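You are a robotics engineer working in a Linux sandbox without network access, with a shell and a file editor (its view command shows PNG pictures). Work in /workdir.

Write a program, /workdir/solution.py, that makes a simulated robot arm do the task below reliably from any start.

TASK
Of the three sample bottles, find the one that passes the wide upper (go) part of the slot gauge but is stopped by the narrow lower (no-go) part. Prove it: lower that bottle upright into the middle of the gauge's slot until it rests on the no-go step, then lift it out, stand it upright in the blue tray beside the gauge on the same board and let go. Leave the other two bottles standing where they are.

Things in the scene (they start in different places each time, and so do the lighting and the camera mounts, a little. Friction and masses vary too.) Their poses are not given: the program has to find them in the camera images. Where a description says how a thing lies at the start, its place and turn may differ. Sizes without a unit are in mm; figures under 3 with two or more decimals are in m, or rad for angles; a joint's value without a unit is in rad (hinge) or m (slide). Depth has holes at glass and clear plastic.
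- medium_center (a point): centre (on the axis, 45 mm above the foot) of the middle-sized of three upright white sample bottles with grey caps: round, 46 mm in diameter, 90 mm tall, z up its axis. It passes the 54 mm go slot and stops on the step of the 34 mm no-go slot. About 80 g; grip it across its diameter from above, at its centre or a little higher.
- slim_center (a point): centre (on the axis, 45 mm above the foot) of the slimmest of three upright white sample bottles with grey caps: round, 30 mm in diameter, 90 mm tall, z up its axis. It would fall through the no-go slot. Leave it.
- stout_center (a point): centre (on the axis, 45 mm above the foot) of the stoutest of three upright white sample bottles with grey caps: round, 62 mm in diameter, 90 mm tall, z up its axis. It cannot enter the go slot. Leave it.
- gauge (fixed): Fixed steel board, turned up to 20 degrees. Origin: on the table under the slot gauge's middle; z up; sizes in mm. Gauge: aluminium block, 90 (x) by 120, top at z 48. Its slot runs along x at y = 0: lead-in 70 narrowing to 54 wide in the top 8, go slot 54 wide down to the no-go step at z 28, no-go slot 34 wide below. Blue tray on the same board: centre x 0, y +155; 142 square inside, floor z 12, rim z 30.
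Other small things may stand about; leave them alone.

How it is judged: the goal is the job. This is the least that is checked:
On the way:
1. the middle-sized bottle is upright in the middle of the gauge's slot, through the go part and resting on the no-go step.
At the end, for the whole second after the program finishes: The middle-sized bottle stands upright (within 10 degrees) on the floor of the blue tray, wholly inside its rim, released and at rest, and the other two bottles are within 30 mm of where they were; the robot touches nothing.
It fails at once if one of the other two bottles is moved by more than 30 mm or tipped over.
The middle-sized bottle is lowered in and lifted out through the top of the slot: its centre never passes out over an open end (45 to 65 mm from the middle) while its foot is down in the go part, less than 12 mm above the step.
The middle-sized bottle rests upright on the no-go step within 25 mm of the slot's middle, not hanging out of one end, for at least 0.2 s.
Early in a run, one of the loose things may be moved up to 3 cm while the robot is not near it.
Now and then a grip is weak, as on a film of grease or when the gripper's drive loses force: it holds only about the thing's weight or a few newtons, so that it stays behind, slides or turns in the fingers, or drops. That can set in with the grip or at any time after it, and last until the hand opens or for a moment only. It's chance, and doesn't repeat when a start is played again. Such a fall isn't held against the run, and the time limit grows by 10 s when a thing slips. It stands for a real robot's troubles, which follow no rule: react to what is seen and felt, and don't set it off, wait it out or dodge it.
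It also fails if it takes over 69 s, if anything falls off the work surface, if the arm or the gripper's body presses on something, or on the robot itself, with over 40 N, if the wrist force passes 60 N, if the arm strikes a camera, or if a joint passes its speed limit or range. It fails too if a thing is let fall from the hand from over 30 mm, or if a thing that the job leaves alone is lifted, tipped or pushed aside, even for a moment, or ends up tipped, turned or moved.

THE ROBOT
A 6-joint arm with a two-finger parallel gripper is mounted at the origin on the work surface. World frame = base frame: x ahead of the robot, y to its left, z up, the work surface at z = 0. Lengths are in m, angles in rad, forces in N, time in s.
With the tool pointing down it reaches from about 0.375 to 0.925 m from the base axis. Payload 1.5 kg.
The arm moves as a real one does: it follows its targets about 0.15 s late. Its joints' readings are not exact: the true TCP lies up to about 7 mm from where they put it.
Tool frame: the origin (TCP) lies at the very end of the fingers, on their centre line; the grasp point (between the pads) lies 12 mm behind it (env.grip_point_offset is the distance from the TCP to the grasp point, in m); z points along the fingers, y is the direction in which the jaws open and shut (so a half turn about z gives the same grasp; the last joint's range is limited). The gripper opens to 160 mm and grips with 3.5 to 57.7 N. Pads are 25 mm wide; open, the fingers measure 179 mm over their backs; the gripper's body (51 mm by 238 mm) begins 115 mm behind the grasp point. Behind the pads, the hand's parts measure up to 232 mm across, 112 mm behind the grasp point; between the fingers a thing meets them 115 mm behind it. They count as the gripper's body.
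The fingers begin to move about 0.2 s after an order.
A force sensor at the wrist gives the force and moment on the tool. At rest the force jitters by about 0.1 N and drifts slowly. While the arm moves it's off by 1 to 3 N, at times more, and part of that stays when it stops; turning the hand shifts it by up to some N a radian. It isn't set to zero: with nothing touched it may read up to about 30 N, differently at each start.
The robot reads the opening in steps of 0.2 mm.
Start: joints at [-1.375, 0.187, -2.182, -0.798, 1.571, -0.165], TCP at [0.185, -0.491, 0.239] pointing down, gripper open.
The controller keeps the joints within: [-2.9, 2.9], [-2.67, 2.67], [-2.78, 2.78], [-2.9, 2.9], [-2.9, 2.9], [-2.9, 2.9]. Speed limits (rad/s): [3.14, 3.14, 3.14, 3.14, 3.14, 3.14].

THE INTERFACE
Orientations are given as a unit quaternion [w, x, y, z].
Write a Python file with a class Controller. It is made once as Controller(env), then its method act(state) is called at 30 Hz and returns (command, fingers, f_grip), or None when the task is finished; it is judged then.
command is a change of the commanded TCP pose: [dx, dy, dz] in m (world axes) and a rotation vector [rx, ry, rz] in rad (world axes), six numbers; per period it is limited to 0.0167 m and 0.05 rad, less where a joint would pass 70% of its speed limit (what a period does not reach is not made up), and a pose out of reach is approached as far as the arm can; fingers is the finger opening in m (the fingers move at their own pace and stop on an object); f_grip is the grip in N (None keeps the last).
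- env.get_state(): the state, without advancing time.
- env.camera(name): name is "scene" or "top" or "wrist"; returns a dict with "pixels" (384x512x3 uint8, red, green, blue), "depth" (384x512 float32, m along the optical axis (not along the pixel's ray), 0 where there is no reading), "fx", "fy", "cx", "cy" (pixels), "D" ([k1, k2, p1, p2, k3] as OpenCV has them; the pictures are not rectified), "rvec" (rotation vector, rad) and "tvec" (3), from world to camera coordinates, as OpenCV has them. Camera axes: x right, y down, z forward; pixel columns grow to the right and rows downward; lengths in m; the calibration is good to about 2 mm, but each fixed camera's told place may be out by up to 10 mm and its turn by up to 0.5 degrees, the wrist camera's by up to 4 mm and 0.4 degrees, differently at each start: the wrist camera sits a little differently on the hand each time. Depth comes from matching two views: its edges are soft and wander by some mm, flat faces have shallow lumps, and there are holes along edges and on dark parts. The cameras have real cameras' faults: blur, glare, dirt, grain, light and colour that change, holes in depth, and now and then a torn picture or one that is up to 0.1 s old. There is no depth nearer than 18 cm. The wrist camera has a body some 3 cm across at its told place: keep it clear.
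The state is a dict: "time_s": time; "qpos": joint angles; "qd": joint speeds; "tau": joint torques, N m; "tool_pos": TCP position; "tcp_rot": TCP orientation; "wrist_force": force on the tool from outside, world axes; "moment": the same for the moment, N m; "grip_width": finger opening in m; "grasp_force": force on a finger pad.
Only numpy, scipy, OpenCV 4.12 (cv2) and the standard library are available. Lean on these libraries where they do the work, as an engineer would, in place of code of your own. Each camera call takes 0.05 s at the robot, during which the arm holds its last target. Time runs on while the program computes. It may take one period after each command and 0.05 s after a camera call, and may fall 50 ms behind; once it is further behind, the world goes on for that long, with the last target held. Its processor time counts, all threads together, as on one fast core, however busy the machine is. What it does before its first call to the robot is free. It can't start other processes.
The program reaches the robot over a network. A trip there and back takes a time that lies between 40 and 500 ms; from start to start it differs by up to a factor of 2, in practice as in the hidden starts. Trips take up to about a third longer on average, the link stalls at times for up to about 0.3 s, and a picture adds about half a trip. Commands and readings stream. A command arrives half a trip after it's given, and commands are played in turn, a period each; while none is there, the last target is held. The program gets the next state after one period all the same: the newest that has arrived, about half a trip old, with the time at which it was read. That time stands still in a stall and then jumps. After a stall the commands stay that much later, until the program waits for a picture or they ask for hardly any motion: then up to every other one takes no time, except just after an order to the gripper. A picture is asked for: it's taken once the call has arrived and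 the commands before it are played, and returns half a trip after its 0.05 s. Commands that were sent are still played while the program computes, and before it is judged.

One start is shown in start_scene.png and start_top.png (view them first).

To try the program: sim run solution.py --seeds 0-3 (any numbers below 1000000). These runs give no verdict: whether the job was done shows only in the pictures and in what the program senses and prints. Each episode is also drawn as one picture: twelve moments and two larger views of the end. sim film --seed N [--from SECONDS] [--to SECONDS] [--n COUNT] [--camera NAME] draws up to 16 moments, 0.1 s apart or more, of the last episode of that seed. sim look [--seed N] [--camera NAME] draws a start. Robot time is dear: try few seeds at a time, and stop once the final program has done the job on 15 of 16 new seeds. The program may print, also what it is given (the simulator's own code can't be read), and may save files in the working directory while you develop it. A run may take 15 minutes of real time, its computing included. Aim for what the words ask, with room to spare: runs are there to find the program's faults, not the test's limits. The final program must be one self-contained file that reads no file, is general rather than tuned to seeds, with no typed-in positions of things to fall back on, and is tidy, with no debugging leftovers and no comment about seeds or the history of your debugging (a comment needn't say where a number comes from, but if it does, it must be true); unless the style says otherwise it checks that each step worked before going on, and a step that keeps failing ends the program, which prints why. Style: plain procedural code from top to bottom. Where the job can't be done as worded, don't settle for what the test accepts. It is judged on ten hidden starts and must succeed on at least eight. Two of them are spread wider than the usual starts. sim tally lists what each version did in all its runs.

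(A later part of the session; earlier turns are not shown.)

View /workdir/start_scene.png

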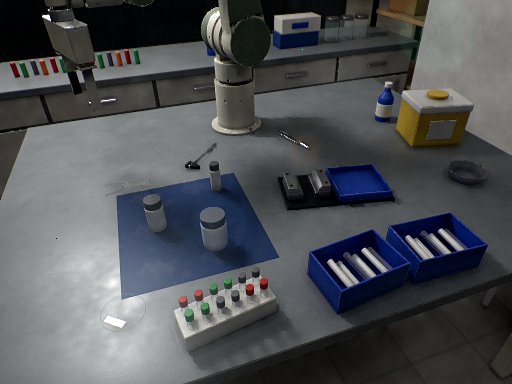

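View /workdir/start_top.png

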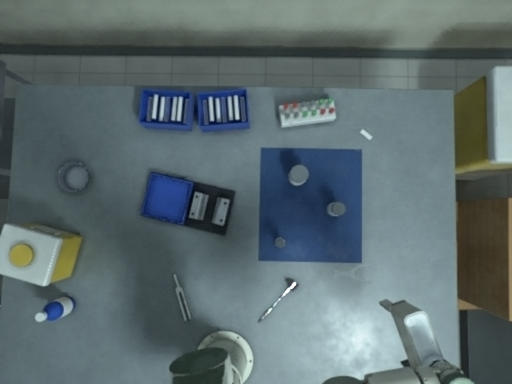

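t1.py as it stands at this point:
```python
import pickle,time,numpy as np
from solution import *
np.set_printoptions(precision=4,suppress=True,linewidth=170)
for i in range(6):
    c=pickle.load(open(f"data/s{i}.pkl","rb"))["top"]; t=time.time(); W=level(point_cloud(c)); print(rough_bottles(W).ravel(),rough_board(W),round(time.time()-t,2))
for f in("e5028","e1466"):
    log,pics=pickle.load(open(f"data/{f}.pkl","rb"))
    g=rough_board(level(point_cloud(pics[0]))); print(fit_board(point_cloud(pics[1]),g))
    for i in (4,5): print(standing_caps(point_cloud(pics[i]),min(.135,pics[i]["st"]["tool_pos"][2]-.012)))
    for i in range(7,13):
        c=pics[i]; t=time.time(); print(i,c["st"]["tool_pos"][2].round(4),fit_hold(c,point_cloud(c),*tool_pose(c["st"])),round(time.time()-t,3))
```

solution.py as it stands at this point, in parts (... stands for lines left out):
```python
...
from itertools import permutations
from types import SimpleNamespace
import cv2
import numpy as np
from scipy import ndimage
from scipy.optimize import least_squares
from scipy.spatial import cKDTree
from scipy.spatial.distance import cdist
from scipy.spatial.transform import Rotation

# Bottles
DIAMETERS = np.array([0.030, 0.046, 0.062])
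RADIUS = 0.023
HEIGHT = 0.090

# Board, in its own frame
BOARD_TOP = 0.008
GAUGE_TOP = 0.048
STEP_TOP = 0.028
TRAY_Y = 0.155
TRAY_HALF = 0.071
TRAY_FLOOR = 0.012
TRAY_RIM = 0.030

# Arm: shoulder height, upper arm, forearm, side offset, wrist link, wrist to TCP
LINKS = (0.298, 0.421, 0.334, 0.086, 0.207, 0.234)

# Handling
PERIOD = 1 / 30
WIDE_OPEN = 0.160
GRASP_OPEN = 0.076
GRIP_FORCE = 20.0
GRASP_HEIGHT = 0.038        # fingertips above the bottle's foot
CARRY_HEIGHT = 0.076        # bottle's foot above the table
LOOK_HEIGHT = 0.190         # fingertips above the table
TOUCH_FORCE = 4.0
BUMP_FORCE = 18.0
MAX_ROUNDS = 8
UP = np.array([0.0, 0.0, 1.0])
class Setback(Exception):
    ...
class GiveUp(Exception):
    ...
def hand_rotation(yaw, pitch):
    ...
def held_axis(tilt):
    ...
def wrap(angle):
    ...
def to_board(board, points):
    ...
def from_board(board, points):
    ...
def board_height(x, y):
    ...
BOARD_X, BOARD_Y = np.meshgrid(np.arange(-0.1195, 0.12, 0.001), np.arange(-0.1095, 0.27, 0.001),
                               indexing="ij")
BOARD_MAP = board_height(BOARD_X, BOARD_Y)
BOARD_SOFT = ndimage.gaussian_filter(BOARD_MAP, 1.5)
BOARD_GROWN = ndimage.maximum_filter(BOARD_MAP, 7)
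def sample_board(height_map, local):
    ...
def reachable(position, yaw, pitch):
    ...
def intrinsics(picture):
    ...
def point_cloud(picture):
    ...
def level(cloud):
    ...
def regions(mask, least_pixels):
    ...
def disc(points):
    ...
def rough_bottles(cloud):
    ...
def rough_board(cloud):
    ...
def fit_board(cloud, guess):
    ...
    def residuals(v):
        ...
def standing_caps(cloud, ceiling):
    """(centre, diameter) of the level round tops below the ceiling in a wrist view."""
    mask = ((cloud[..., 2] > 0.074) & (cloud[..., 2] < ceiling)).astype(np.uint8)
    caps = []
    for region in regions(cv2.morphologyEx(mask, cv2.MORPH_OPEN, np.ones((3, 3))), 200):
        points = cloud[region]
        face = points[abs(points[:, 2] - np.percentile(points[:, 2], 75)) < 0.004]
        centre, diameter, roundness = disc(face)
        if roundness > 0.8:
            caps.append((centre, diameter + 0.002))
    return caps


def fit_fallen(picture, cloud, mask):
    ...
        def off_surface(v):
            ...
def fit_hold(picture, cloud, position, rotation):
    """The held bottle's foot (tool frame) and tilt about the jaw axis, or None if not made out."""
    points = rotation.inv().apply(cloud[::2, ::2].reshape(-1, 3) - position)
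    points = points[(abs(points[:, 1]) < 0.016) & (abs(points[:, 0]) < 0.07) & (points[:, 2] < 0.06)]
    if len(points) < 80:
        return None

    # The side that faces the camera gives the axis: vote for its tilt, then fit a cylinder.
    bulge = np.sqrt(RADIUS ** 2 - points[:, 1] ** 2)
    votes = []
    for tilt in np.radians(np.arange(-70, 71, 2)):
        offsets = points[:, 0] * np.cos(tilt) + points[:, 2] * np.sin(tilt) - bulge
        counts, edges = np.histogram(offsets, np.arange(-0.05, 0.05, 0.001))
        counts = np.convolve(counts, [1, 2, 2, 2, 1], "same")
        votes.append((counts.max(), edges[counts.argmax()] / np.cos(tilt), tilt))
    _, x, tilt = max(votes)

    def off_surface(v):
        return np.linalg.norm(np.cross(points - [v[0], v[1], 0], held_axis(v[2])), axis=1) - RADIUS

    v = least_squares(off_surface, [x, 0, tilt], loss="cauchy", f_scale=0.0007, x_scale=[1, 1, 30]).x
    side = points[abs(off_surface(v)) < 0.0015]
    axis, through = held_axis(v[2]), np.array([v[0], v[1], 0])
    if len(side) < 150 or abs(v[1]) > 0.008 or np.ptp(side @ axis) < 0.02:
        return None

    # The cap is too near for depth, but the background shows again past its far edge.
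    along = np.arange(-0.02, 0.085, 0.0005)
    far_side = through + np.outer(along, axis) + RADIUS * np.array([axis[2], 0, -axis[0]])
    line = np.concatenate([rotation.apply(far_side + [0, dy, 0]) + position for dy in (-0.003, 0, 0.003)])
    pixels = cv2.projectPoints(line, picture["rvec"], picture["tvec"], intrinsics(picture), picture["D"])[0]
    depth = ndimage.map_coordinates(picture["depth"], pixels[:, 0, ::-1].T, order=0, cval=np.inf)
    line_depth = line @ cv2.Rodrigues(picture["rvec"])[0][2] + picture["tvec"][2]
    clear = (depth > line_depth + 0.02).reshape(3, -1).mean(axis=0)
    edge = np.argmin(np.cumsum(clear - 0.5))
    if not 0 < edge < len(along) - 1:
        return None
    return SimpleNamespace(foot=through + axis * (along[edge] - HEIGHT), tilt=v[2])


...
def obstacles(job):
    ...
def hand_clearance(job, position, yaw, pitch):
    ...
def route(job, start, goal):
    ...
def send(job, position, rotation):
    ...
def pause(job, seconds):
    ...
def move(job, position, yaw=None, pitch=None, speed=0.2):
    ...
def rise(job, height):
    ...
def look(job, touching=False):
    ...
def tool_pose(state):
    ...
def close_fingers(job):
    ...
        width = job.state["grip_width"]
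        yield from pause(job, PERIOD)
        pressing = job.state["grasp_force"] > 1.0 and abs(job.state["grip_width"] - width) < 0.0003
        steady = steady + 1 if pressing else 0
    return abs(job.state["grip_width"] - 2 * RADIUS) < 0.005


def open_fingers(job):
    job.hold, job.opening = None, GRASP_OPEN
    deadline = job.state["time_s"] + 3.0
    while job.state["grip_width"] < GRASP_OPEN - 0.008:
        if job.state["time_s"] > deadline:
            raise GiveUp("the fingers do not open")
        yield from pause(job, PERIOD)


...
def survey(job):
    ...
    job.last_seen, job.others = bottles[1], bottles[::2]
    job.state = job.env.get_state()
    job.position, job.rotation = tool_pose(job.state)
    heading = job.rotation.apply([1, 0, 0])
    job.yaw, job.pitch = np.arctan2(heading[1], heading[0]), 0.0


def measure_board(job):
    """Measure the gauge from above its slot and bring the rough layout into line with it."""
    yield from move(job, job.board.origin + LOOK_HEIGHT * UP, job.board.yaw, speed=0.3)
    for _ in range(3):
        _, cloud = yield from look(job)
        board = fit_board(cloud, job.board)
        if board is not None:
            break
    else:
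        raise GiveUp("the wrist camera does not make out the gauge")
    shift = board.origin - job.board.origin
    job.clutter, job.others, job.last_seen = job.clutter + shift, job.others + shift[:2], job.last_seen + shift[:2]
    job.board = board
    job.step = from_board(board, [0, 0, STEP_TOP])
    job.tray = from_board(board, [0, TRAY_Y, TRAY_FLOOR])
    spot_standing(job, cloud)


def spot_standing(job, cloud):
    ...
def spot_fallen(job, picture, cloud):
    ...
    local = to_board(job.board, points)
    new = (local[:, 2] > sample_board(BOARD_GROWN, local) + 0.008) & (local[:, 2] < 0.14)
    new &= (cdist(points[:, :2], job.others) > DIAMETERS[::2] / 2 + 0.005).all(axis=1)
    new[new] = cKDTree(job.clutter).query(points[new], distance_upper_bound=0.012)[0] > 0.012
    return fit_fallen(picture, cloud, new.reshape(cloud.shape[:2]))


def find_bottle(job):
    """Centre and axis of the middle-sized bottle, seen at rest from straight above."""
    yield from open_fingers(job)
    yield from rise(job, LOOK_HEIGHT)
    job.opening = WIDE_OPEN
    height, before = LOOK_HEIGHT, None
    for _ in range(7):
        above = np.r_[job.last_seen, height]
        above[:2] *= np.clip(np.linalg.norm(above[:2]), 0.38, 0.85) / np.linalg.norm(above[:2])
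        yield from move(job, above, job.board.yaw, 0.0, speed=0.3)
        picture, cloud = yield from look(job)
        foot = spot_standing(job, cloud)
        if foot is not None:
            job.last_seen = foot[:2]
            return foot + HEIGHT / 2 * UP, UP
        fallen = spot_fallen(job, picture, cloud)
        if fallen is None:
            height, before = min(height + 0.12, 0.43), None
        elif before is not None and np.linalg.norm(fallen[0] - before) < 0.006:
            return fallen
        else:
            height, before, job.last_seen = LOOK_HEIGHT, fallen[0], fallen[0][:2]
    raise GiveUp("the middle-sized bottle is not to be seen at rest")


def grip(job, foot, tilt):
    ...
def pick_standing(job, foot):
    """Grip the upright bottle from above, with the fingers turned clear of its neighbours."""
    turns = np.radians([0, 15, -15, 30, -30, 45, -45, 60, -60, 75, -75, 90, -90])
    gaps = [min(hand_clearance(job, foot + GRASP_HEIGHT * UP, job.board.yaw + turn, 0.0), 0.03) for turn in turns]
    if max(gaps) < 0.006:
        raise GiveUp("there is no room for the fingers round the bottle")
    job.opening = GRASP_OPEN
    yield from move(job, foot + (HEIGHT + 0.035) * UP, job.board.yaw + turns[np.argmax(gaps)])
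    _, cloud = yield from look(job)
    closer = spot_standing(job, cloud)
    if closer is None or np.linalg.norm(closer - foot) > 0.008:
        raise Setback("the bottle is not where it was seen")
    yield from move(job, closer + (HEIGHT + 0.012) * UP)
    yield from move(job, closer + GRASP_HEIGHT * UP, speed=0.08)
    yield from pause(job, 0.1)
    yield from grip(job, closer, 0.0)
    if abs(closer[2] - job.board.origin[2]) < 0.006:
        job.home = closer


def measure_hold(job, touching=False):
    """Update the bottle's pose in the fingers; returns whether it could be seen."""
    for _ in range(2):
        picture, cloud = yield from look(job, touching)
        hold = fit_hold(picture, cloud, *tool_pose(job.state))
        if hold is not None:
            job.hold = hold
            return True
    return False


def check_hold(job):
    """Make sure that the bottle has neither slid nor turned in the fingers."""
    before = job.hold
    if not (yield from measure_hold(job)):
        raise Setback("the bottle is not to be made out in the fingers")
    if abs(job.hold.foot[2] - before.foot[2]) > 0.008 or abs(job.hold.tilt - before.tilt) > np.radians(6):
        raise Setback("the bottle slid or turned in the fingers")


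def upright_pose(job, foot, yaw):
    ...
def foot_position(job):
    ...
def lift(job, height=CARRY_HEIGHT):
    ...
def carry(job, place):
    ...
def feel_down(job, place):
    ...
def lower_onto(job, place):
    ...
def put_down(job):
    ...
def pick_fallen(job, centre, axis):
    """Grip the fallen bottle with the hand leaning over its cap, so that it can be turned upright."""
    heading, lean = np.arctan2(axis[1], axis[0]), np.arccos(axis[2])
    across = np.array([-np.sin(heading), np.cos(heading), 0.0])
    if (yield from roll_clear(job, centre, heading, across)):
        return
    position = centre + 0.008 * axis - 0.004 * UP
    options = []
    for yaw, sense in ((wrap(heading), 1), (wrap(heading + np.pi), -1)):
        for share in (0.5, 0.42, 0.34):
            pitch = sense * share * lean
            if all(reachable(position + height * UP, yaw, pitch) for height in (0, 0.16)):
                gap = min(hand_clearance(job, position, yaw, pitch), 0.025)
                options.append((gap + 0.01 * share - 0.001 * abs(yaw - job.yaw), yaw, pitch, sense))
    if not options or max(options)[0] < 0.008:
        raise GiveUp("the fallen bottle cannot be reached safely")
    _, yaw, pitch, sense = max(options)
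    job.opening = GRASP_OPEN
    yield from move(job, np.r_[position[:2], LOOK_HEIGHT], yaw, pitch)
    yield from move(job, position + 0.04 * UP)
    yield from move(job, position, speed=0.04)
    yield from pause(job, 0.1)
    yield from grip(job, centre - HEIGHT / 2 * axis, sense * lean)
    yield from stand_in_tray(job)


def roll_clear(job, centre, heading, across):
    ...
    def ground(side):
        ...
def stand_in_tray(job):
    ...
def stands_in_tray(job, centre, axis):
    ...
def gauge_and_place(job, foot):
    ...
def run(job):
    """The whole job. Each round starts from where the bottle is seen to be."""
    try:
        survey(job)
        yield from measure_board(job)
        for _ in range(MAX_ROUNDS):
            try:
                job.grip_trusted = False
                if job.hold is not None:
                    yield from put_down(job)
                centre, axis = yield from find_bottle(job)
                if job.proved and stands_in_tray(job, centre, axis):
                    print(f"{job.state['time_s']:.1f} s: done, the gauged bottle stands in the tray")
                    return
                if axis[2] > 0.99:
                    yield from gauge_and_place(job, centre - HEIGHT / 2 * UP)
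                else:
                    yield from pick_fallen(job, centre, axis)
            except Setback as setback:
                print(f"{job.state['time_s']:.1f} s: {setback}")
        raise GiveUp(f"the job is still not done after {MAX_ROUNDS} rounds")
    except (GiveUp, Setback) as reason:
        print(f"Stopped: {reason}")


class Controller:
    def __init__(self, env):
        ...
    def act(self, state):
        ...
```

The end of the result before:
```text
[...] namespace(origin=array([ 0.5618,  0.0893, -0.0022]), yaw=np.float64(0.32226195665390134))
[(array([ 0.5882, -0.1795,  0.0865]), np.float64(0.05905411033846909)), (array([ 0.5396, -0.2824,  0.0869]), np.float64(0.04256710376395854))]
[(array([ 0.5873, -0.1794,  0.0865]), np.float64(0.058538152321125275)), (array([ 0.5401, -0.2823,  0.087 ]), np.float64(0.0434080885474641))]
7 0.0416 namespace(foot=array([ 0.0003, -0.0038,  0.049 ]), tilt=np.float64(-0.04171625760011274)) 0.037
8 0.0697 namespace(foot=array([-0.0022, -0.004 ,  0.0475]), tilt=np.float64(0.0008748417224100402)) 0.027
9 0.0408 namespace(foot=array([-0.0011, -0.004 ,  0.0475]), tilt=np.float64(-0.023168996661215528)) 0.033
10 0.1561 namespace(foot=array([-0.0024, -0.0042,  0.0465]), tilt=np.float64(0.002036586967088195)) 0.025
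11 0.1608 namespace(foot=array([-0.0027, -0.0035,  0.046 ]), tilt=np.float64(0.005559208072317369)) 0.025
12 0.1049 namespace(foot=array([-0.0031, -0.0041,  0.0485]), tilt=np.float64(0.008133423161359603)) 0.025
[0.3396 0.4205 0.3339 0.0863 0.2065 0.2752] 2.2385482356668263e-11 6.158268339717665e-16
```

```bash
cd /workdir; python3 - <<'E'
s=open("solution.py").read()
s=s.replace("LINKS = (0.298, 0.421, 0.334, 0.086, 0.207, 0.234)","LINKS = (0.3396, 0.4205, 0.3339, 0.0863, 0.2065, 0.2752)")
s=s.replace("RADIUS = 0.023\n","RADIUS = 0.023\nCAP_RADIUS = 0.0205         # as it shows in depth\n")
s=s.replace("np.outer(along, axis) + RADIUS *","np.outer(along, axis) + CAP_RADIUS *")
s=s.replace("(points[:, 2] < 0.06)]\n    if len(points) < 80","(points[:, 2] < 0.03)]\n    if len(points) < 80")
s=s.replace("caps.append((centre, diameter + 0.002))","caps.append((centre, diameter * RADIUS / CAP_RADIUS))")
open("solution.py","w").write(s)
E
python3 t1.py | tail -18
cat > wrap.txt <<'E'

import pickle as _pk
_C=Controller
def _trace(name):
    f=globals()[name]
    def g(job,*a,**k):
        r=yield from f(job,*a,**k)
        h=job.hold; st=job.state
        print("  %.1f %s -> %s"%(st["time_s"],name,np.round(r,4).tolist() if r is not None else ""), "tcp",st["tool_pos"].round(4),"Fz %.1f"%st["wrist_force"][2], "" if h is None else "hold %s %.1f foot@board %s"%((h.foot*1000).round(1),np.degrees(h.tilt),(to_board(job.board,foot_position(job))*1000).round(1)))
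        return r
    globals()[name]=g
for _n in ("measure_board","find_bottle","grip","measure_hold","feel_down","open_fingers"): _trace(_n)
class _Env:
    def __init__(s,e): s.e=e; s.pics=[]
    def get_state(s): return s.e.get_state()
    def camera(s,n):
        c=s.e.camera(n); s.pics.append(dict(c,st=s.e.get_state())); return c
class Controller(_C):
    def __init__(s,env):
        s.e=_Env(env); s.log=[]; super().__init__(s.e)
    def act(s,st):
        r=super().act(st)
        if r is not None: r=_inject(s,st,r)
        s.log.append((st,r))
        if r is None:
            n="data/r%d.pkl"%int(abs(s.log[0][0]["wrist_force"][0])*1000); print(n); _pk.dump((s.log,s.e.pics,{k:v for k,v in vars(s.job).items() if k!="env"}),open(n,"wb"))
        return r
def _inject(s,st,r): return r
E
cat solution.py wrap.txt > dev.py; sim run dev.py --seeds 0-3
```

```text
namespace(origin=array([ 0.5595,  0.0013, -0.0031]), yaw=np.float64(-0.3266259106594421))
[(array([ 0.4165, -0.1806,  0.0876]), np.float64(0.04610597444365757))]
[(array([ 0.417 , -0.1805,  0.0879]), np.float64(0.0466992004041035))]
7 0.0415 namespace(foot=array([-0.0021, -0.0005,  0.044 ]), tilt=np.float64(-0.0034944320438105862)) 0.091
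8 0.0698 namespace(foot=array([-0.0026, -0.0003,  0.0605]), tilt=np.float64(-0.008806849500257287)) 0.084
9 0.0438 namespace(foot=array([-0.0136,  0.0001,  0.046 ]), tilt=np.float64(0.01337197801513034)) 0.074
10 0.1533 namespace(foot=array([-0.0113,  0.0001,  0.0445]), tilt=np.float64(-0.015808118748311617)) 0.055
11 0.1611 namespace(foot=array([-0.0106,  0.0002,  0.0445]), tilt=np.float64(-0.024497177491612218)) 0.062
12 0.1056 namespace(foot=array([-0.0108, -0.0002,  0.044 ]), tilt=np.float64(-0.021369394169936707)) 0.103
namespace(origin=array([ 0.5618,  0.0893, -0.0022]), yaw=np.float64(0.32226195665390134))
[(array([ 0.5882, -0.1795,  0.0865]), np.float64(0.06401192867242873)), (array([ 0.5396, -0.2824,  0.0869]), np.float64(0.04551431154005103))]
[(array([ 0.5873, -0.1794,  0.0865]), np.float64(0.06343304894565274)), (array([ 0.5401, -0.2823,  0.087 ]), np.float64(0.0464578554434963))]
7 0.0416 namespace(foot=array([-0.0016, -0.0035,  0.045 ]), tilt=np.float64(-0.012478878480354368)) 0.024
8 0.0697 namespace(foot=array([-0.0018, -0.004 ,  0.044 ]), tilt=np.float64(-0.007793895664057831)) 0.025
9 0.0408 namespace(foot=array([-0.0026, -0.004 ,  0.044 ]), tilt=np.float64(0.0015908605168992616)) 0.025
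10 0.1561 namespace(foot=array([-0.0021, -0.0042,  0.043 ]), tilt=np.float64(-0.004565416992503309)) 0.024
11 0.1608 namespace(foot=array([-0.0024, -0.0035,  0.0415]), tilt=np.float64(-0.00092380659052462)) 0.024
12 0.1049 namespace(foot=array([-0.0025, -0.004 ,  0.044 ]), tilt=np.float64(-0.0011286789505176732)) 0.024
seed 0: stopped at 9.69 s: the program stopped with an error, or used up its computing time (9.69 s, 0.35 s of it while the program computed)
  peaks (forces smoothed over 0.04 s; joint_speed as a share of its limit): {'wrist_N': 3.88, 'joint_speed': 0.32}
  printed:
    Traceback (most recent call last):
      File "/workdir/dev.py", line 807, in act
        r=super().act(st)
      File "/workdir/dev.py", line 784, in act
        command = next(self.steps, None)
      File "/workdir/dev.py", line 760, in run
        yield from put_down(job)
      File "/workdir/dev.py", line 644, in put_down
        yield from measure_hold(job)
      File "/workdir/dev.py", line 794, in g
        print("  %.1f %s -> %s"%(st["time_s"],name,np.round(r,4).tolist() if r is not None else ""), "tcp",st["tool_pos"].round(4),"Fz %.1f"%st["wrist_force"][2], "" if h is None else "hold %s %.1f foot@board %s"%((h.foot*1000).round(1),np.degrees(h.tilt),(to_board(job.board,foot_position(job))*1000).round(1)))
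                                                   ~~~~~~~~^^^^^
    numpy._core._exceptions._UFuncOutputCastingError: Cannot cast ufunc 'multiply' output from dtype('float64') to dtype('bool') with casting rule 'same_kind'
      3.3 measure_board ->  tcp [0.5761 0.0052 0.1942] Fz -16.5 
      3.3 open_fingers ->  tcp [0.5761 0.0052 0.1942] Fz -16.5 
      5.4 find_bottle -> [[0.4163, -0.1807, 0.0426], [0.0, 0.0, 1.0]] tcp [ 0.4097 -0.1664  0.1903] Fz -16.4 
      8.8 grip ->  tcp [ 0.4168 -0.1805  0.0362] Fz -12.0 hold [ 0. -0. 38.] 0.0 foot@board [ -75.8 -218.     1.2]
    8.9 s: the grip lost its force
seed 1: stopped at 11.27 s: the program stopped with an error, or used up its computing time (11.27 s, 0.33 s of it while the program computed)
  peaks (forces smoothed over 0.04 s; joint_speed as a share of its limit): {'wrist_N': 5.57, 'joint_speed': 0.34}
  printed:
    Traceback (most recent call last):
      File "/workdir/dev.py", line 807, in act
        r=super().act(st)
      File "/workdir/dev.py", line 784, in act
        command = next(self.steps, None)
      File "/workdir/dev.py", line 766, in run
        yield from gauge_and_place(job, centre - HEIGHT / 2 * UP)
      File "/workdir/dev.py", line 734, in gauge_and_place
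        yield from check_hold(job)
      File "/workdir/dev.py", line 572, in check_hold
        if not (yield from measure_hold(job)):
                ^^^^^^^^^^^^^^^^^^^^^^^^^^^^
      File "/workdir/dev.py", line 794, in g
        print("  %.1f %s -> %s"%(st["time_s"],name,np.round(r,4).tolist() if r is not None else ""), "tcp",st["tool_pos"].round(4),"Fz %.1f"%st["wrist_force"][2], "" if h is None else "hold %s %.1f foot@board %s"%((h.foot*1000).round(1),np.degrees(h.tilt),(to_board(job.board,foot_position(job))*1000).round(1)))
                                                   ~~~~~~~~^^^^^
    numpy._core._exceptions._UFuncOutputCastingError: Cannot cast ufunc 'multiply' output from dtype('float64') to dtype('bool') with casting rule 'same_kind'
      3.6 measure_board ->  tcp [0.5602 0.1013 0.1942] Fz -4.4 
      3.6 open_fingers ->  tcp [0.5602 0.1013 0.1942] Fz -4.4 
      6.0 find_bottle -> [[0.5392, -0.2826, 0.0419], [0.0, 0.0, 1.0]] tcp [ 0.5167 -0.2772  0.1899] Fz -4.0 
      9.7 grip ->  tcp [ 0.5403 -0.2829  0.035 ] Fz -1.4 hold [-0. -0. 38.] 0.0 foot@board [-139.2 -346.2   -0.7]
seed 2: stopped at 10.68 s: the program stopped with an error, or used up its computing time (10.68 s, 0.29 s of it while the program computed)
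  peaks (forces smoothed over 0.04 s; joint_speed as a share of its limit): {'wrist_N': 6.63, 'joint_speed': 0.35}
  printed:
    Traceback (most recent call last):
      File "/workdir/dev.py", line 807, in act
        r=super().act(st)
      File "/workdir/dev.py", line 784, in act
        command = next(self.steps, None)
      File "/workdir/dev.py", line 766, in run
        yield from gauge_and_place(job, centre - HEIGHT / 2 * UP)
      File "/workdir/dev.py", line 734, in gauge_and_place
        yield from check_hold(job)
      File "/workdir/dev.py", line 572, in check_hold
        if not (yield from measure_hold(job)):
                ^^^^^^^^^^^^^^^^^^^^^^^^^^^^
      File "/workdir/dev.py", line 794, in g
        print("  %.1f %s -> %s"%(st["time_s"],name,np.round(r,4).tolist() if r is not None else ""), "tcp",st["tool_pos"].round(4),"Fz %.1f"%st["wrist_force"][2], "" if h is None else "hold %s %.1f foot@board %s"%((h.foot*1000).round(1),np.degrees(h.tilt),(to_board(job.board,foot_position(job))*1000).round(1)))
                                                   ~~~~~~~~^^^^^
    numpy._core._exceptions._UFuncOutputCastingError: Cannot cast ufunc 'multiply' output from dtype('float64') to dtype('bool') with casting rule 'same_kind'
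      3.3 measure_board ->  tcp [0.5082 0.0692 0.1942] Fz -13.8 
      3.3 open_fingers ->  tcp [0.5082 0.0692 0.1942] Fz -13.8 
      5.7 find_bottle -> [[0.5385, -0.2821, 0.0403], [0.0, 0.0, 1.0]] tcp [ 0.5221 -0.2922  0.1897] Fz -14.1 
      9.2 grip ->  tcp [ 0.5392 -0.2818  0.0335] Fz -11.5 hold [ 0. -0. 38.] 0.0 foot@board [ 140.5 -322.8   -1.1]
seed 3: stopped at 10.99 s: the program stopped with an error, or used up its computing time (10.99 s, 0.33 s of it while the program computed)
  peaks (forces smoothed over 0.04 s; joint_speed as a share of its limit): {'wrist_N': 5.64, 'joint_speed': 0.3}
  printed:
    Traceback (most recent call last):
      File "/workdir/dev.py", line 807, in act
        r=super().act(st)
      File "/workdir/dev.py", line 784, in act
        command = next(self.steps, None)
      File "/workdir/dev.py", line 766, in run
        yield from gauge_and_place(job, centre - HEIGHT / 2 * UP)
      File "/workdir/dev.py", line 734, in gauge_and_place
        yield from check_hold(job)
      File "/workdir/dev.py", line 572, in check_hold
        if not (yield from measure_hold(job)):
                ^^^^^^^^^^^^^^^^^^^^^^^^^^^^
      File "/workdir/dev.py", line 794, in g
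        print("  %.1f %s -> %s"%(st["time_s"],name,np.round(r,4).tolist() if r is not None else ""), "tcp",st["tool_pos"].round(4),"Fz %.1f"%st["wrist_force"][2], "" if h is None else "hold %s %.1f foot@board %s"%((h.foot*1000).round(1),np.degrees(h.tilt),(to_board(job.board,foot_position(job))*1000).round(1)))
                                                   ~~~~~~~~^^^^^
    numpy._core._exceptions._UFuncOutputCastingError: Cannot cast ufunc 'multiply' output from dtype('float64') to dtype('bool') with casting rule 'same_kind'
      3.4 measure_board ->  tcp [ 0.5401 -0.0508  0.1942] Fz 0.1 
      3.4 open_fingers ->  tcp [ 0.5401 -0.0508  0.1942] Fz 0.1 
      5.5 find_bottle -> [[0.6956, -0.214, 0.0426], [0.0, 0.0, 1.0]] tcp [ 0.672  -0.2038  0.1892] Fz 0.0 
      9.3 grip ->  tcp [ 0.6963 -0.2141  0.0352] Fz 2.7 hold [ 0. -0. 38.] 0.0 foot@board [ 149.  -180.    -2.3]
seed 0 drawn, picture: /workdir/pics/film_12_0.png
seed 1 drawn, picture: /workdir/pics/film_12_1.png
seed 2 drawn, picture: /workdir/pics/film_12_2.png
seed 3 drawn, picture: /workdir/pics/film_12_3.png
4 run
```

```bash
cd /workdir; sed -i 's/np.round(r,4).tolist() if r is not None else ""/r if r is None or np.ndim(r)==0 else np.round(r,4).tolist()/' wrap.txt; sed -i 's/yield from pause(job, 0.1)/yield from pause(job, 0.25)/' solution.py; cat solution.py wrap.txt > dev.py; sim run dev.py --seeds 0-2
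```

```text
seed 0: ran (36.73 s, 0.36 s of it while the program computed)
  peaks (forces smoothed over 0.04 s; joint_speed as a share of its limit): {'wrist_N': 25.8, 'joint_speed': 0.32}
  printed:
      3.3 measure_board -> None tcp [0.5762 0.0053 0.1942] Fz -16.5 
      3.3 open_fingers -> None tcp [0.5762 0.0053 0.1942] Fz -16.5 
      5.4 find_bottle -> [[0.4163, -0.1803, 0.0425], [0.0, 0.0, 1.0]] tcp [ 0.4097 -0.1664  0.1903] Fz -16.1 
      9.0 grip -> None tcp [ 0.4166 -0.1804  0.0359] Fz -13.3 hold [ 0. -0. 38.] 0.0 foot@board [ -75.9 -218.1    0.9]
    9.0 s: the grip lost its force
      9.7 measure_hold -> True tcp [ 0.4163 -0.1802  0.0358] Fz -16.8 hold [-2.1 -0.3 36.5] 0.4 foot@board [ -78.5 -217.7    2.3]
      11.8 feel_down -> False tcp [ 0.4183 -0.1814  0.0285] Fz -17.0 hold [-2.1 -0.3 36.5] 0.4 foot@board [ -76.2 -218.2   -5. ]
      12.5 measure_hold -> True tcp [ 0.4184 -0.1814  0.0285] Fz -16.7 hold [-4.1 -0.5 31. ] -0.1 foot@board [ -78.  -217.9    0.5]
      13.1 open_fingers -> None tcp [ 0.4186 -0.1813  0.0286] Fz -16.3 
      13.1 open_fingers -> None tcp [ 0.4186 -0.1813  0.0286] Fz -16.3 
      15.0 find_bottle -> [[0.4155, -0.1806, 0.0425], [0.0, 0.0, 1.0]] tcp [ 0.4181 -0.1811  0.1899] Fz -16.5 
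      18.7 grip -> None tcp [ 0.4162 -0.1807  0.0358] Fz -13.8 hold [ 0. -0. 38.] 0.0 foot@board [ -76.2 -218.4    0.8]
      20.1 measure_hold -> True tcp [ 0.4153 -0.18    0.1098] Fz -17.2 hold [-2.4 -0.4 36. ] 0.3 foot@board [ -79.9 -217.7   76.8]
      22.4 measure_hold -> True tcp [ 0.5618 -0.0006  0.1098] Fz -17.1 hold [-2.8  0.3 35. ] 0.6 foot@board [ 0.4 -1.2 77.8]
      25.0 feel_down -> True tcp [5.64e-01 4.00e-04 6.26e-02] Fz -2.0 hold [-2.8  0.3 35. ] 0.6 foot@board [ 2.3  0.6 30.6]
      25.6 measure_hold -> True tcp [5.637e-01 5.000e-04 6.230e-02] Fz -11.7 hold [-3.7 -0.4 35. ] 1.7 foot@board [ 1.   1.2 30.3]
    25.8 s: the bottle passed the go slot and rests on the step
      27.4 measure_hold -> True tcp [0.5617 0.0009 0.1075] Fz -17.4 hold [-4.2 -0.6 35.5] 1.8 foot@board [-1.7  1.1 75. ]
      29.1 measure_hold -> True tcp [0.6135 0.1452 0.109 ] Fz -17.1 hold [-4.4  0.  37. ] 2.1 foot@board [  0.3 153.8  75. ]
      32.0 feel_down -> True tcp [0.6154 0.1472 0.0461] Fz 1.6 hold [-4.4  0.  37. ] 2.1 foot@board [  1.7 156.3  12.1]
      32.7 measure_hold -> True tcp [0.6157 0.1474 0.0458] Fz -13.4 hold [-4.4 -0.6 36. ] 1.9 foot@board [  1.9 157.3  12.8]
      33.3 open_fingers -> None tcp [0.6109 0.1468 0.0429] Fz -15.8 
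      33.3 open_fingers -> None tcp [0.6109 0.1468 0.0429] Fz -15.8 
      35.3 find_bottle -> [[0.6136, 0.1481, 0.0533], [0.0, 0.0, 1.0]] tcp [0.6167 0.1474 0.1897] Fz -16.4 
    35.3 s: done, the gauged bottle stands in the tray
    data/r5028.pkl
seed 1: ran (29.23 s, 0.38 s of it while the program computed)
  peaks (forces smoothed over 0.04 s; joint_speed as a share of its limit): {'wrist_N': 23.85, 'joint_speed': 0.34}
  printed:
      3.6 measure_board -> None tcp [0.5602 0.1013 0.1942] Fz -4.3 
      3.6 open_fingers -> None tcp [0.5602 0.1013 0.1942] Fz -4.3 
      6.0 find_bottle -> [[0.5394, -0.2825, 0.042], [0.0, 0.0, 1.0]] tcp [ 0.5167 -0.2771  0.1899] Fz -3.9 
      9.8 grip -> None tcp [ 0.5402 -0.2829  0.0347] Fz -2.7 hold [ 0. -0. 38.] 0.0 foot@board [-139.6 -346.1   -1.1]
      11.3 measure_hold -> True tcp [ 0.5396 -0.2825  0.1105] Fz -4.9 hold [-2.  -4.4 36. ] -0.3 foot@board [-142.  -341.    76.8]
      14.7 measure_hold -> True tcp [0.5658 0.0853 0.1104] Fz -4.8 hold [-2.3 -4.  37. ] 0.1 foot@board [-0.3 -1.3 75.6]
      17.4 feel_down -> True tcp [0.5674 0.0876 0.0627] Fz 9.5 hold [-2.3 -4.  37. ] 0.1 foot@board [ 2.1  0.4 27.9]
      18.2 measure_hold -> True tcp [0.5676 0.0877 0.0625] Fz 1.3 hold [-4.1 -3.8 37.5] 1.6 foot@board [ 0.6  0.3 27.2]
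    18.5 s: the bottle passed the go slot and rests on the step
      19.8 measure_hold -> True tcp [0.5653 0.0872 0.1107] Fz -4.9 hold [-4.6 -3.8 36.5] 1.7 foot@board [-2.5  0.6 76.4]
      21.6 measure_hold -> True tcp [0.5192 0.2336 0.1109] Fz -4.8 hold [-4.2 -4.1 36.5] 1.7 foot@board [  0.9 154.3  76.6]
      24.4 feel_down -> True tcp [0.5193 0.2353 0.047 ] Fz 14.1 hold [-4.2 -4.1 36.5] 1.7 foot@board [  1.7 155.8  12.7]
      25.1 measure_hold -> True tcp [0.5197 0.2354 0.0468] Fz 2.4 hold [-6.3 -4.  37. ] 2.8 foot@board [1.000e-01 1.558e+02 1.200e+01]
      25.7 open_fingers -> None tcp [0.5185 0.235  0.0457] Fz -3.5 
      25.7 open_fingers -> None tcp [0.5185 0.235  0.0457] Fz -3.5 
      27.8 find_bottle -> [[0.5147, 0.2371, 0.0543], [0.0, 0.0, 1.0]] tcp [0.5198 0.2362 0.1897] Fz -4.2 
    27.8 s: done, the gauged bottle stands in the tray
    data/r1466.pkl
seed 2: ran (32.87 s, 0.37 s of it while the program computed)
  peaks (forces smoothed over 0.04 s; joint_speed as a share of its limit): {'wrist_N': 28.57, 'joint_speed': 0.35}
  printed:
      3.3 measure_board -> None tcp [0.5082 0.0692 0.1942] Fz -13.6 
      3.3 open_fingers -> None tcp [0.5082 0.0692 0.1942] Fz -13.6 
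      5.7 find_bottle -> [[0.5382, -0.282, 0.0402], [0.0, 0.0, 1.0]] tcp [ 0.5218 -0.2921  0.1898] Fz -13.8 
      9.4 grip -> None tcp [ 0.5391 -0.2816  0.0331] Fz -12.5 hold [ 0. -0. 38.] 0.0 foot@board [ 141.4 -322.5   -1.5]
      10.8 measure_hold -> True tcp [ 0.5384 -0.2813  0.1092] Fz -14.9 hold [-2.4 -0.5 36. ] 0.2 foot@board [ 138.3 -321.8   76.6]
      13.9 measure_hold -> True tcp [0.4958 0.0655 0.1093] Fz -15.0 hold [-2.2 -0.3 37. ] 0.2 foot@board [ 1.  -0.8 75.7]
      16.6 feel_down -> True tcp [0.4967 0.067  0.0617] Fz 0.8 hold [-2.2 -0.3 37. ] 0.2 foot@board [ 1.6  0.9 28.1]
      17.3 measure_hold -> True tcp [0.4968 0.067  0.0616] Fz -7.8 hold [-3.6 -0.2 36. ] 1.2 foot@board [ 0.3  0.7 29. ]
    17.6 s: the bottle passed the go slot and rests on the step
      18.9 measure_hold -> True tcp [0.4945 0.0672 0.1081] Fz -14.9 hold [-4.5 -0.5 36. ] 1.7 foot@board [-3.1  0.6 75.5]
      20.7 measure_hold -> True tcp [0.5407 0.2139 0.1089] Fz -15.0 hold [-4.2 -0.3 36.5] 1.4 foot@board [  0.8 154.1  75.8]
    23.7 s: the hand bumped into something
      24.4 measure_hold -> True tcp [0.5417 0.2166 0.0455] Fz -14.1 hold [-4.  -0.1 38. ] 1.6 foot@board [  1.1 156.8  10.9]
    25.9 s: the hand bumped into something
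      26.6 measure_hold -> True tcp [0.5405 0.2153 0.0454] Fz -14.8 hold [-6.9 -0.  35.9] 3.5 foot@board [ -2.6 155.1  12.9]
      28.0 feel_down -> True tcp [0.5429 0.2149 0.0443] Fz 6.2 hold [-6.9 -0.  35.9] 3.5 foot@board [  2.3 155.5  11.4]
      28.8 measure_hold -> True tcp [0.5427 0.2152 0.0443] Fz -9.3 hold [-7.5  0.2 34.9] 4.0 foot@board [  1.3 155.4  12.4]
      29.3 open_fingers -> None tcp [0.5389 0.2152 0.0418] Fz -13.6 
      29.3 open_fingers -> None tcp [0.5389 0.2152 0.0418] Fz -13.6 
      31.4 find_bottle -> [[0.5399, 0.2155, 0.0526], [0.0, 0.0, 1.0]] tcp [0.5435 0.2153 0.1904] Fz -14.0 
    31.4 s: done, the gauged bottle stands in the tray
    data/r375.pkl
seed 0 drawn, picture: /workdir/pics/film_15_0.png
seed 1 drawn, picture: /workdir/pics/film_15_1.png
seed 2 drawn, picture: /workdir/pics/film_15_2.png
3 run
```

View /workdir/pics/film_15_2.png

```bash
cd /workdir; cat > lg.py <<'E'
import pickle,sys,numpy as np
np.set_printoptions(precision=4,suppress=True,linewidth=170)
log,pics,job=pickle.load(open(sys.argv[1],"rb")); a,b=map(float,sys.argv[2:4]); n=int(sys.argv[4])
cmd=log[0][0]["tool_pos"].copy()
for k,(st,r) in enumerate(log[:-1]):
    cmd=cmd+r[0][:3]
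    if a<st["time_s"]<b and k%n==0: print("%.2f"%st["time_s"],cmd,st["tool_pos"],st["wrist_force"].round(1),r[1],round(st["grip_width"],4),round(st["grasp_force"],1))
E
python3 lg.py data/r375.pkl 21 24.5 2; echo; python3 lg.py data/r5028.pkl 8.2 13 3
```

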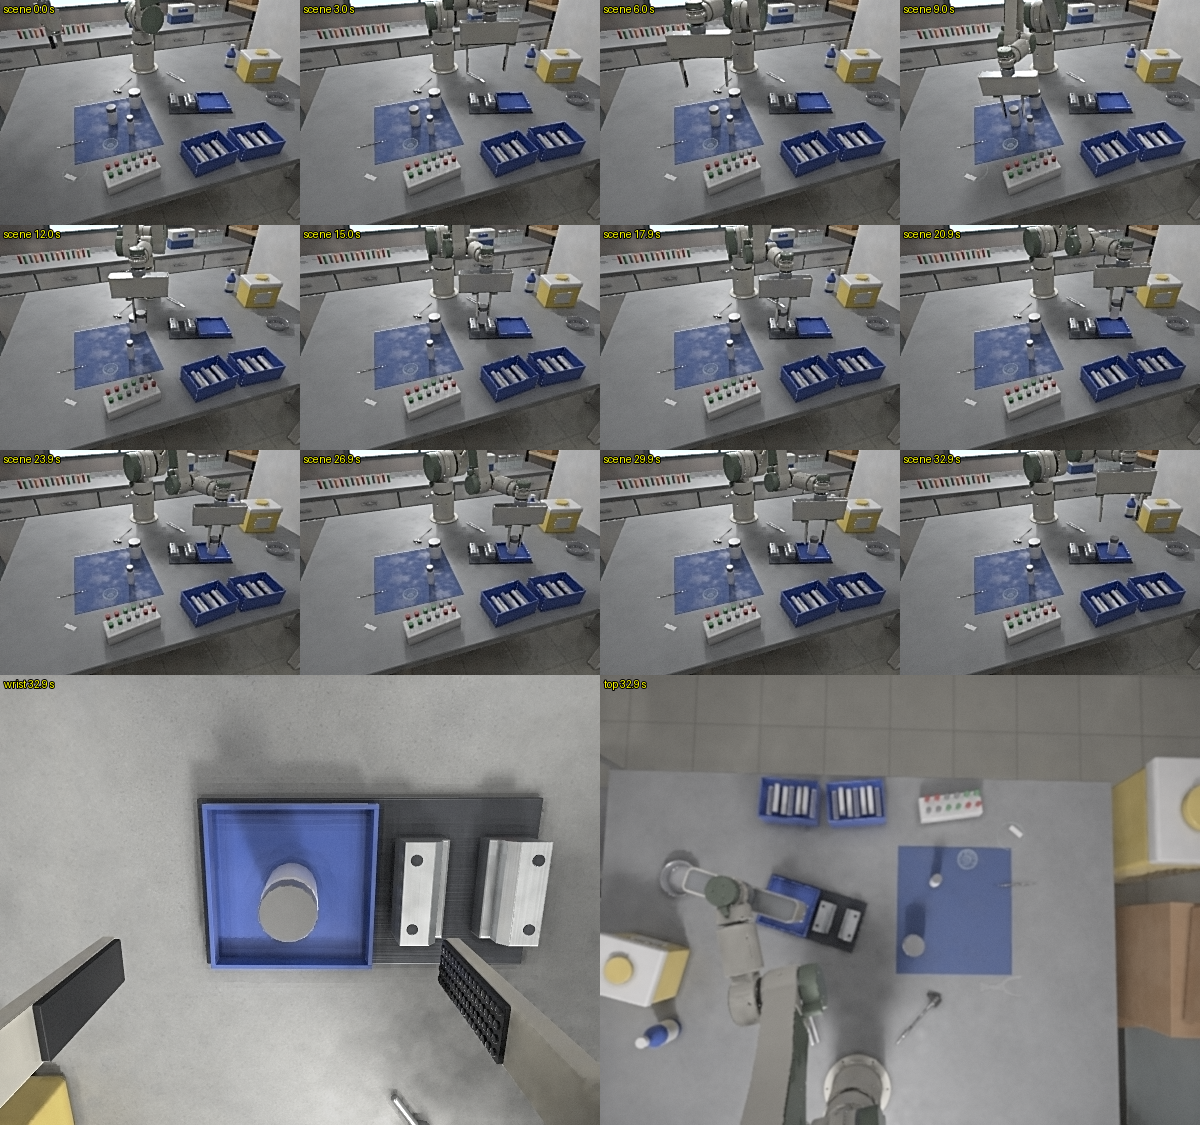

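```text
21.02 [0.54   0.2178 0.0991] [0.5409 0.2144 0.109 ] [ -0.3  -3.2 -14.9] 0.0 0.0456 20.0
21.07 [0.54   0.2178 0.093 ] [0.5408 0.2146 0.109 ] [ -0.4  -3.3 -14.8] 0.0 0.0456 20.0
21.14 [0.54   0.2178 0.0861] [0.5407 0.215  0.109 ] [ -0.4  -3.3 -15.1] 0.0 0.0456 20.0
21.20 [0.54   0.2178 0.0791] [0.5406 0.2153 0.109 ] [ -0.7  -3.4 -14.8] 0.0 0.0456 20.0
21.26 [0.54   0.2178 0.0731] [0.5406 0.2156 0.1086] [ -0.8  -3.  -14.5] 0.0 0.0456 20.0
21.36 [0.54   0.2178 0.0688] [0.5419 0.216  0.1055] [ -0.6  -3.  -13.4] 0.0 0.0456 20.0
21.40 [0.54   0.2178 0.0672] [0.5422 0.216  0.1027] [ -0.2  -3.5 -14.4] 0.0 0.0456 20.0
21.48 [0.54   0.2178 0.0655] [0.5413 0.2158 0.0941] [ -0.4  -3.3 -14.8] 0.0 0.0456 20.0
21.57 [0.54   0.2178 0.0638] [0.5401 0.2155 0.0851] [ -0.9  -4.  -15.5] 0.0 0.0456 20.0
21.62 [0.54   0.2178 0.0622] [0.5399 0.2155 0.0797] [ -1.2  -2.7 -15.3] 0.0 0.0456 20.0
21.69 [0.54   0.2178 0.0605] [0.5397 0.2154 0.0746] [ -0.9  -3.6 -14.8] 0.0 0.0456 20.0
21.75 [0.54   0.2178 0.0588] [0.5395 0.2154 0.0717] [ -0.9  -3.8 -15.5] 0.0 0.0456 20.0
21.83 [0.54   0.2178 0.0572] [0.5403 0.2156 0.0701] [  0.2  -3.9 -15.1] 0.0 0.0456 20.0
21.88 [0.54   0.2178 0.0555] [0.5406 0.2156 0.0695] [ -0.2  -4.2 -14.4] 0.0 0.0456 20.0
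21.95 [0.54   0.2178 0.0538] [0.541  0.2158 0.0688] [ -0.1  -3.7 -14.6] 0.0 0.0456 20.0
22.00 [0.54   0.2178 0.0522] [0.5412 0.2158 0.0679] [  0.1  -3.8 -14.5] 0.0 0.0456 20.0
22.08 [0.54   0.2178 0.0505] [0.5409 0.2158 0.0657] [  0.   -3.6 -14.6] 0.0 0.0456 20.0
22.17 [0.54   0.2178 0.0488] [0.5407 0.2157 0.0633] [ -0.7  -3.6 -14.3] 0.0 0.0456 20.0
22.20 [0.54   0.2178 0.0472] [0.5406 0.2157 0.0624] [ -0.6  -3.3 -14.4] 0.0 0.0456 20.0
22.26 [0.54   0.2178 0.0455] [0.5406 0.2157 0.0609] [ -0.4  -3.8 -14.7] 0.0 0.0456 20.0
22.37 [0.54   0.2178 0.045 ] [0.5405 0.2157 0.0581] [  0.1  -3.7 -14.7] 0.0 0.0456 20.0
22.42 [0.54   0.2178 0.0444] [0.5405 0.2157 0.0568] [ -0.3  -3.7 -14.5] 0.0 0.0456 20.0
22.48 [0.54   0.2178 0.0439] [0.5404 0.2157 0.0553] [ -0.5  -3.5 -14.7] 0.0 0.0456 20.0
22.53 [0.54   0.2178 0.0434] [0.5404 0.2157 0.0538] [ -0.3  -3.7 -15. ] 0.0 0.0456 20.0
22.58 [0.54   0.2178 0.0428] [0.5403 0.2157 0.0525] [ -0.   -4.  -14.8] 0.0 0.0456 20.0
22.68 [0.54   0.2178 0.0423] [0.5401 0.2156 0.0502] [ -0.2  -3.6 -15.1] 0.0 0.0456 20.0
22.76 [0.54   0.2178 0.0418] [0.5399 0.2156 0.0489] [ -0.6  -3.6 -14.7] 0.0 0.0456 20.0
22.82 [0.54   0.2178 0.0412] [0.5401 0.2156 0.0485] [ -0.   -3.3 -14.7] 0.0 0.0456 20.0
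22.90 [0.54   0.2178 0.0407] [0.5401 0.2156 0.0479] [ -0.5  -3.5 -14.6] 0.0 0.0456 20.0
22.97 [0.54   0.2178 0.0402] [0.5401 0.2156 0.0474] [ -0.5  -3.5 -14.8] 0.0 0.0456 20.0
23.03 [0.54   0.2178 0.0396] [0.5401 0.2156 0.0469] [ -0.5  -3.5 -14.7] 0.0 0.0456 20.0
23.08 [0.54   0.2178 0.0391] [0.5402 0.2156 0.0465] [ -0.3  -3.2 -14.9] 0.0 0.0456 20.0
23.14 [0.54   0.2178 0.0386] [0.5403 0.2156 0.0461] [ -0.5  -3.5 -14.3] 0.0 0.0456 20.0
23.20 [0.54   0.2178 0.038 ] [0.5404 0.2157 0.0456] [ -0.3  -3.2 -14.5] 0.0 0.0456 20.0
23.27 [0.54   0.2178 0.0384] [0.5406 0.2157 0.0454] [-4.  -4.4 -8.6] 0.0 0.0456 20.0
23.34 [0.54   0.2178 0.0392] [0.5409 0.2158 0.0454] [-6.  -4.6 -4. ] 0.0 0.0456 20.0
23.42 [0.54   0.2178 0.0399] [0.5412 0.2158 0.0454] [-10.4  -5.5   2.9] 0.0 0.0456 20.0
23.48 [0.5404 0.2181 0.0404] [0.5415 0.2158 0.0454] [-12.   -6.3   6. ] 0.0 0.0456 20.0
23.57 [0.5407 0.2184 0.0409] [0.5421 0.2158 0.0453] [-13.1  -7.    9.6] 0.0 0.0456 20.0
23.62 [0.5411 0.2186 0.0414] [0.5423 0.2158 0.0452] [-12.2  -6.5   9.6] 0.0 0.0456 20.0
23.67 [0.5413 0.2188 0.0417] [0.5424 0.2157 0.0453] [-11.6  -6.4   7.6] 0.0 0.0456 20.0
23.74 [0.5413 0.2188 0.0417] [0.5423 0.2158 0.0453] [-9.8 -6.   4.4] 0.0 0.0456 20.0
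23.82 [0.5413 0.2188 0.0417] [0.5422 0.2157 0.0453] [-6.3 -5.4 -1.5] 0.0 0.0456 20.0
23.88 [0.5413 0.2188 0.0417] [0.5422 0.2158 0.0453] [-4.4 -4.9 -5. ] 0.0 0.0456 20.0
23.96 [0.5413 0.2188 0.0417] [0.5422 0.2158 0.0454] [-3.1 -4.6 -8.1] 0.0 0.0456 20.0
24.02 [0.5412 0.2187 0.0417] [0.5422 0.2158 0.0454] [ -2.3  -4.4 -10.9] 0.0 0.0456 20.0
24.45 [0.5407 0.2182 0.0417] [0.5416 0.2167 0.0455] [ -0.1  -3.7 -14.1] 0.0 0.0456 20.0

8.23 [ 0.4158 -0.178   0.0315] [ 0.4155 -0.1798  0.0385] [  3.8   9.6 -16.4] 0.0 0.076 0.0
8.33 [ 0.4158 -0.178   0.0315] [ 0.4156 -0.1799  0.0356] [  3.9   8.9 -16.5] 0.0 0.076 0.0
8.44 [ 0.4158 -0.178   0.0315] [ 0.4164 -0.1804  0.036 ] [  3.5   9.4 -16.1] 0.0 0.076 0.0
8.52 [ 0.4158 -0.178   0.0315] [ 0.4167 -0.1805  0.0362] [  3.8   9.5 -16.4] 0.0 0.076 0.0
8.63 [ 0.4158 -0.178   0.0315] [ 0.4168 -0.1805  0.0362] [  4.    9.3 -16.5] 0.0 0.0745 0.0
8.73 [ 0.4158 -0.178   0.0315] [ 0.4167 -0.1804  0.0361] [  4.2   9.5 -16.1] 0.0 0.0588 0.0
8.84 [ 0.4158 -0.178   0.0315] [ 0.4166 -0.1804  0.0359] [  3.7   9.7 -15.3] 0.0 0.0456 20.0
8.93 [ 0.4158 -0.178   0.0315] [ 0.4166 -0.1804  0.0359] [  2.8  10.  -13.9] 0.0 0.0456 20.0
9.02 [ 0.4158 -0.178   0.0319] [ 0.4166 -0.1804  0.0358] [  4.    9.5 -15.5] 0.0 0.0457 7.3
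9.08 [ 0.4158 -0.178   0.0319] [ 0.4165 -0.1804  0.0357] [  3.7   9.4 -15.8] 0.0 0.0459 4.9
9.24 [ 0.4158 -0.178   0.0319] [ 0.4165 -0.1803  0.0356] [  3.8   9.4 -15.8] 0.0 0.0459 4.8
9.32 [ 0.4159 -0.1781  0.0319] [ 0.4165 -0.1803  0.0356] [  3.9   9.5 -15.9] 0.0 0.0459 4.8
9.78 [ 0.4171 -0.1787  0.0319] [ 0.4163 -0.1802  0.0359] [  3.7   9.3 -16.9] 0.0 0.0459 4.8
9.87 [ 0.418  -0.1791  0.0319] [ 0.4163 -0.1802  0.0359] [  3.7   9.2 -16.9] 0.0 0.0459 4.8
9.98 [ 0.418  -0.1791  0.0319] [ 0.4162 -0.1802  0.0359] [  3.9   9.2 -16.7] 0.0 0.0459 4.8
10.08 [ 0.418  -0.1791  0.0319] [ 0.4163 -0.1802  0.0359] [  3.4   9.8 -15.9] 0.0 0.0459 4.8
10.15 [ 0.418  -0.1791  0.0314] [ 0.4169 -0.1805  0.0358] [  3.6  10.  -16.2] 0.0 0.0459 4.8
10.28 [ 0.418  -0.1791  0.0306] [ 0.418  -0.181   0.0358] [  3.8   9.8 -16.2] 0.0 0.0459 4.8
10.38 [ 0.418  -0.1791  0.0298] [ 0.4182 -0.181   0.0359] [  3.4   9.7 -16.1] 0.0 0.0459 4.8
10.44 [ 0.418  -0.1791  0.029 ] [ 0.4182 -0.1811  0.0359] [  3.5  10.  -16. ] 0.0 0.0459 4.8
10.57 [ 0.418  -0.1791  0.0282] [ 0.4184 -0.1812  0.0355] [  3.5   9.7 -15.8] 0.0 0.0459 4.8
10.65 [ 0.418  -0.1791  0.0274] [ 0.4187 -0.1812  0.035 ] [  4.3   9.9 -15.4] 0.0 0.0459 4.8
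10.77 [ 0.418  -0.1791  0.0266] [ 0.4186 -0.1812  0.034 ] [  3.8   9.9 -15.4] 0.0 0.0459 4.8
10.88 [ 0.418  -0.1791  0.0258] [ 0.4186 -0.1812  0.0331] [  4.    9.9 -15.6] 0.0 0.0459 4.8
10.97 [ 0.418  -0.1791  0.025 ] [ 0.4186 -0.1811  0.0322] [  4.1   9.8 -15.7] 0.0 0.0459 4.8
11.05 [ 0.418  -0.1791  0.0245] [ 0.4185 -0.1811  0.0316] [  4.4  10.2 -15.8] 0.0 0.0459 4.8
11.18 [ 0.418  -0.1791  0.0245] [ 0.4185 -0.1811  0.0305] [  3.9  10.3 -16.1] 0.0 0.0459 4.8
11.28 [ 0.418  -0.1791  0.0245] [ 0.4185 -0.1811  0.0297] [  3.9  10.1 -15.9] 0.0 0.0459 4.8
11.35 [ 0.418  -0.1791  0.0245] [ 0.4185 -0.1812  0.0292] [  3.9  10.2 -15.9] 0.0 0.0459 4.8
11.48 [ 0.418  -0.1791  0.0245] [ 0.4184 -0.1812  0.0285] [  4.   10.3 -16.1] 0.0 0.0459 4.8
11.57 [ 0.418  -0.1791  0.0245] [ 0.4184 -0.1813  0.0285] [  4.   10.  -16.3] 0.0 0.0459 4.8
11.68 [ 0.418  -0.1791  0.0245] [ 0.4183 -0.1814  0.0285] [  3.9   9.5 -16.6] 0.0 0.0459 4.8
11.78 [ 0.418  -0.1791  0.0245] [ 0.4183 -0.1814  0.0285] [  4.2   9.7 -16.7] 0.0 0.0459 4.8
11.88 [ 0.418  -0.1791  0.0245] [ 0.4183 -0.1814  0.0285] [  3.9   9.7 -16.9] 0.0 0.0459 4.8
11.98 [ 0.418  -0.1791  0.0245] [ 0.4183 -0.1814  0.0285] [  4.1   9.8 -16.7] 0.0 0.0459 4.8
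12.07 [ 0.418  -0.1791  0.0245] [ 0.4183 -0.1814  0.0285] [  3.9   9.9 -16.8] 0.0 0.0459 4.8
12.52 [ 0.418  -0.1791  0.0245] [ 0.4184 -0.1814  0.0285] [  3.8   9.5 -16.9] 0.076 0.0459 4.8
12.62 [ 0.418  -0.1791  0.0245] [ 0.4184 -0.1814  0.0285] [  3.7   9.5 -16.6] 0.076 0.0459 4.8
12.66 [ 0.418  -0.1791  0.0245] [ 0.4184 -0.1814  0.0285] [  3.9   9.7 -16.4] 0.076 0.0459 4.8
12.80 [ 0.418  -0.1791  0.0245] [ 0.4184 -0.1814  0.0285] [  3.6   9.6 -16.5] 0.076 0.0459 4.8
12.91 [ 0.418  -0.1791  0.0245] [ 0.4186 -0.1812  0.0286] [  3.9   9.6 -16.4] 0.076 0.0491 0.0
```

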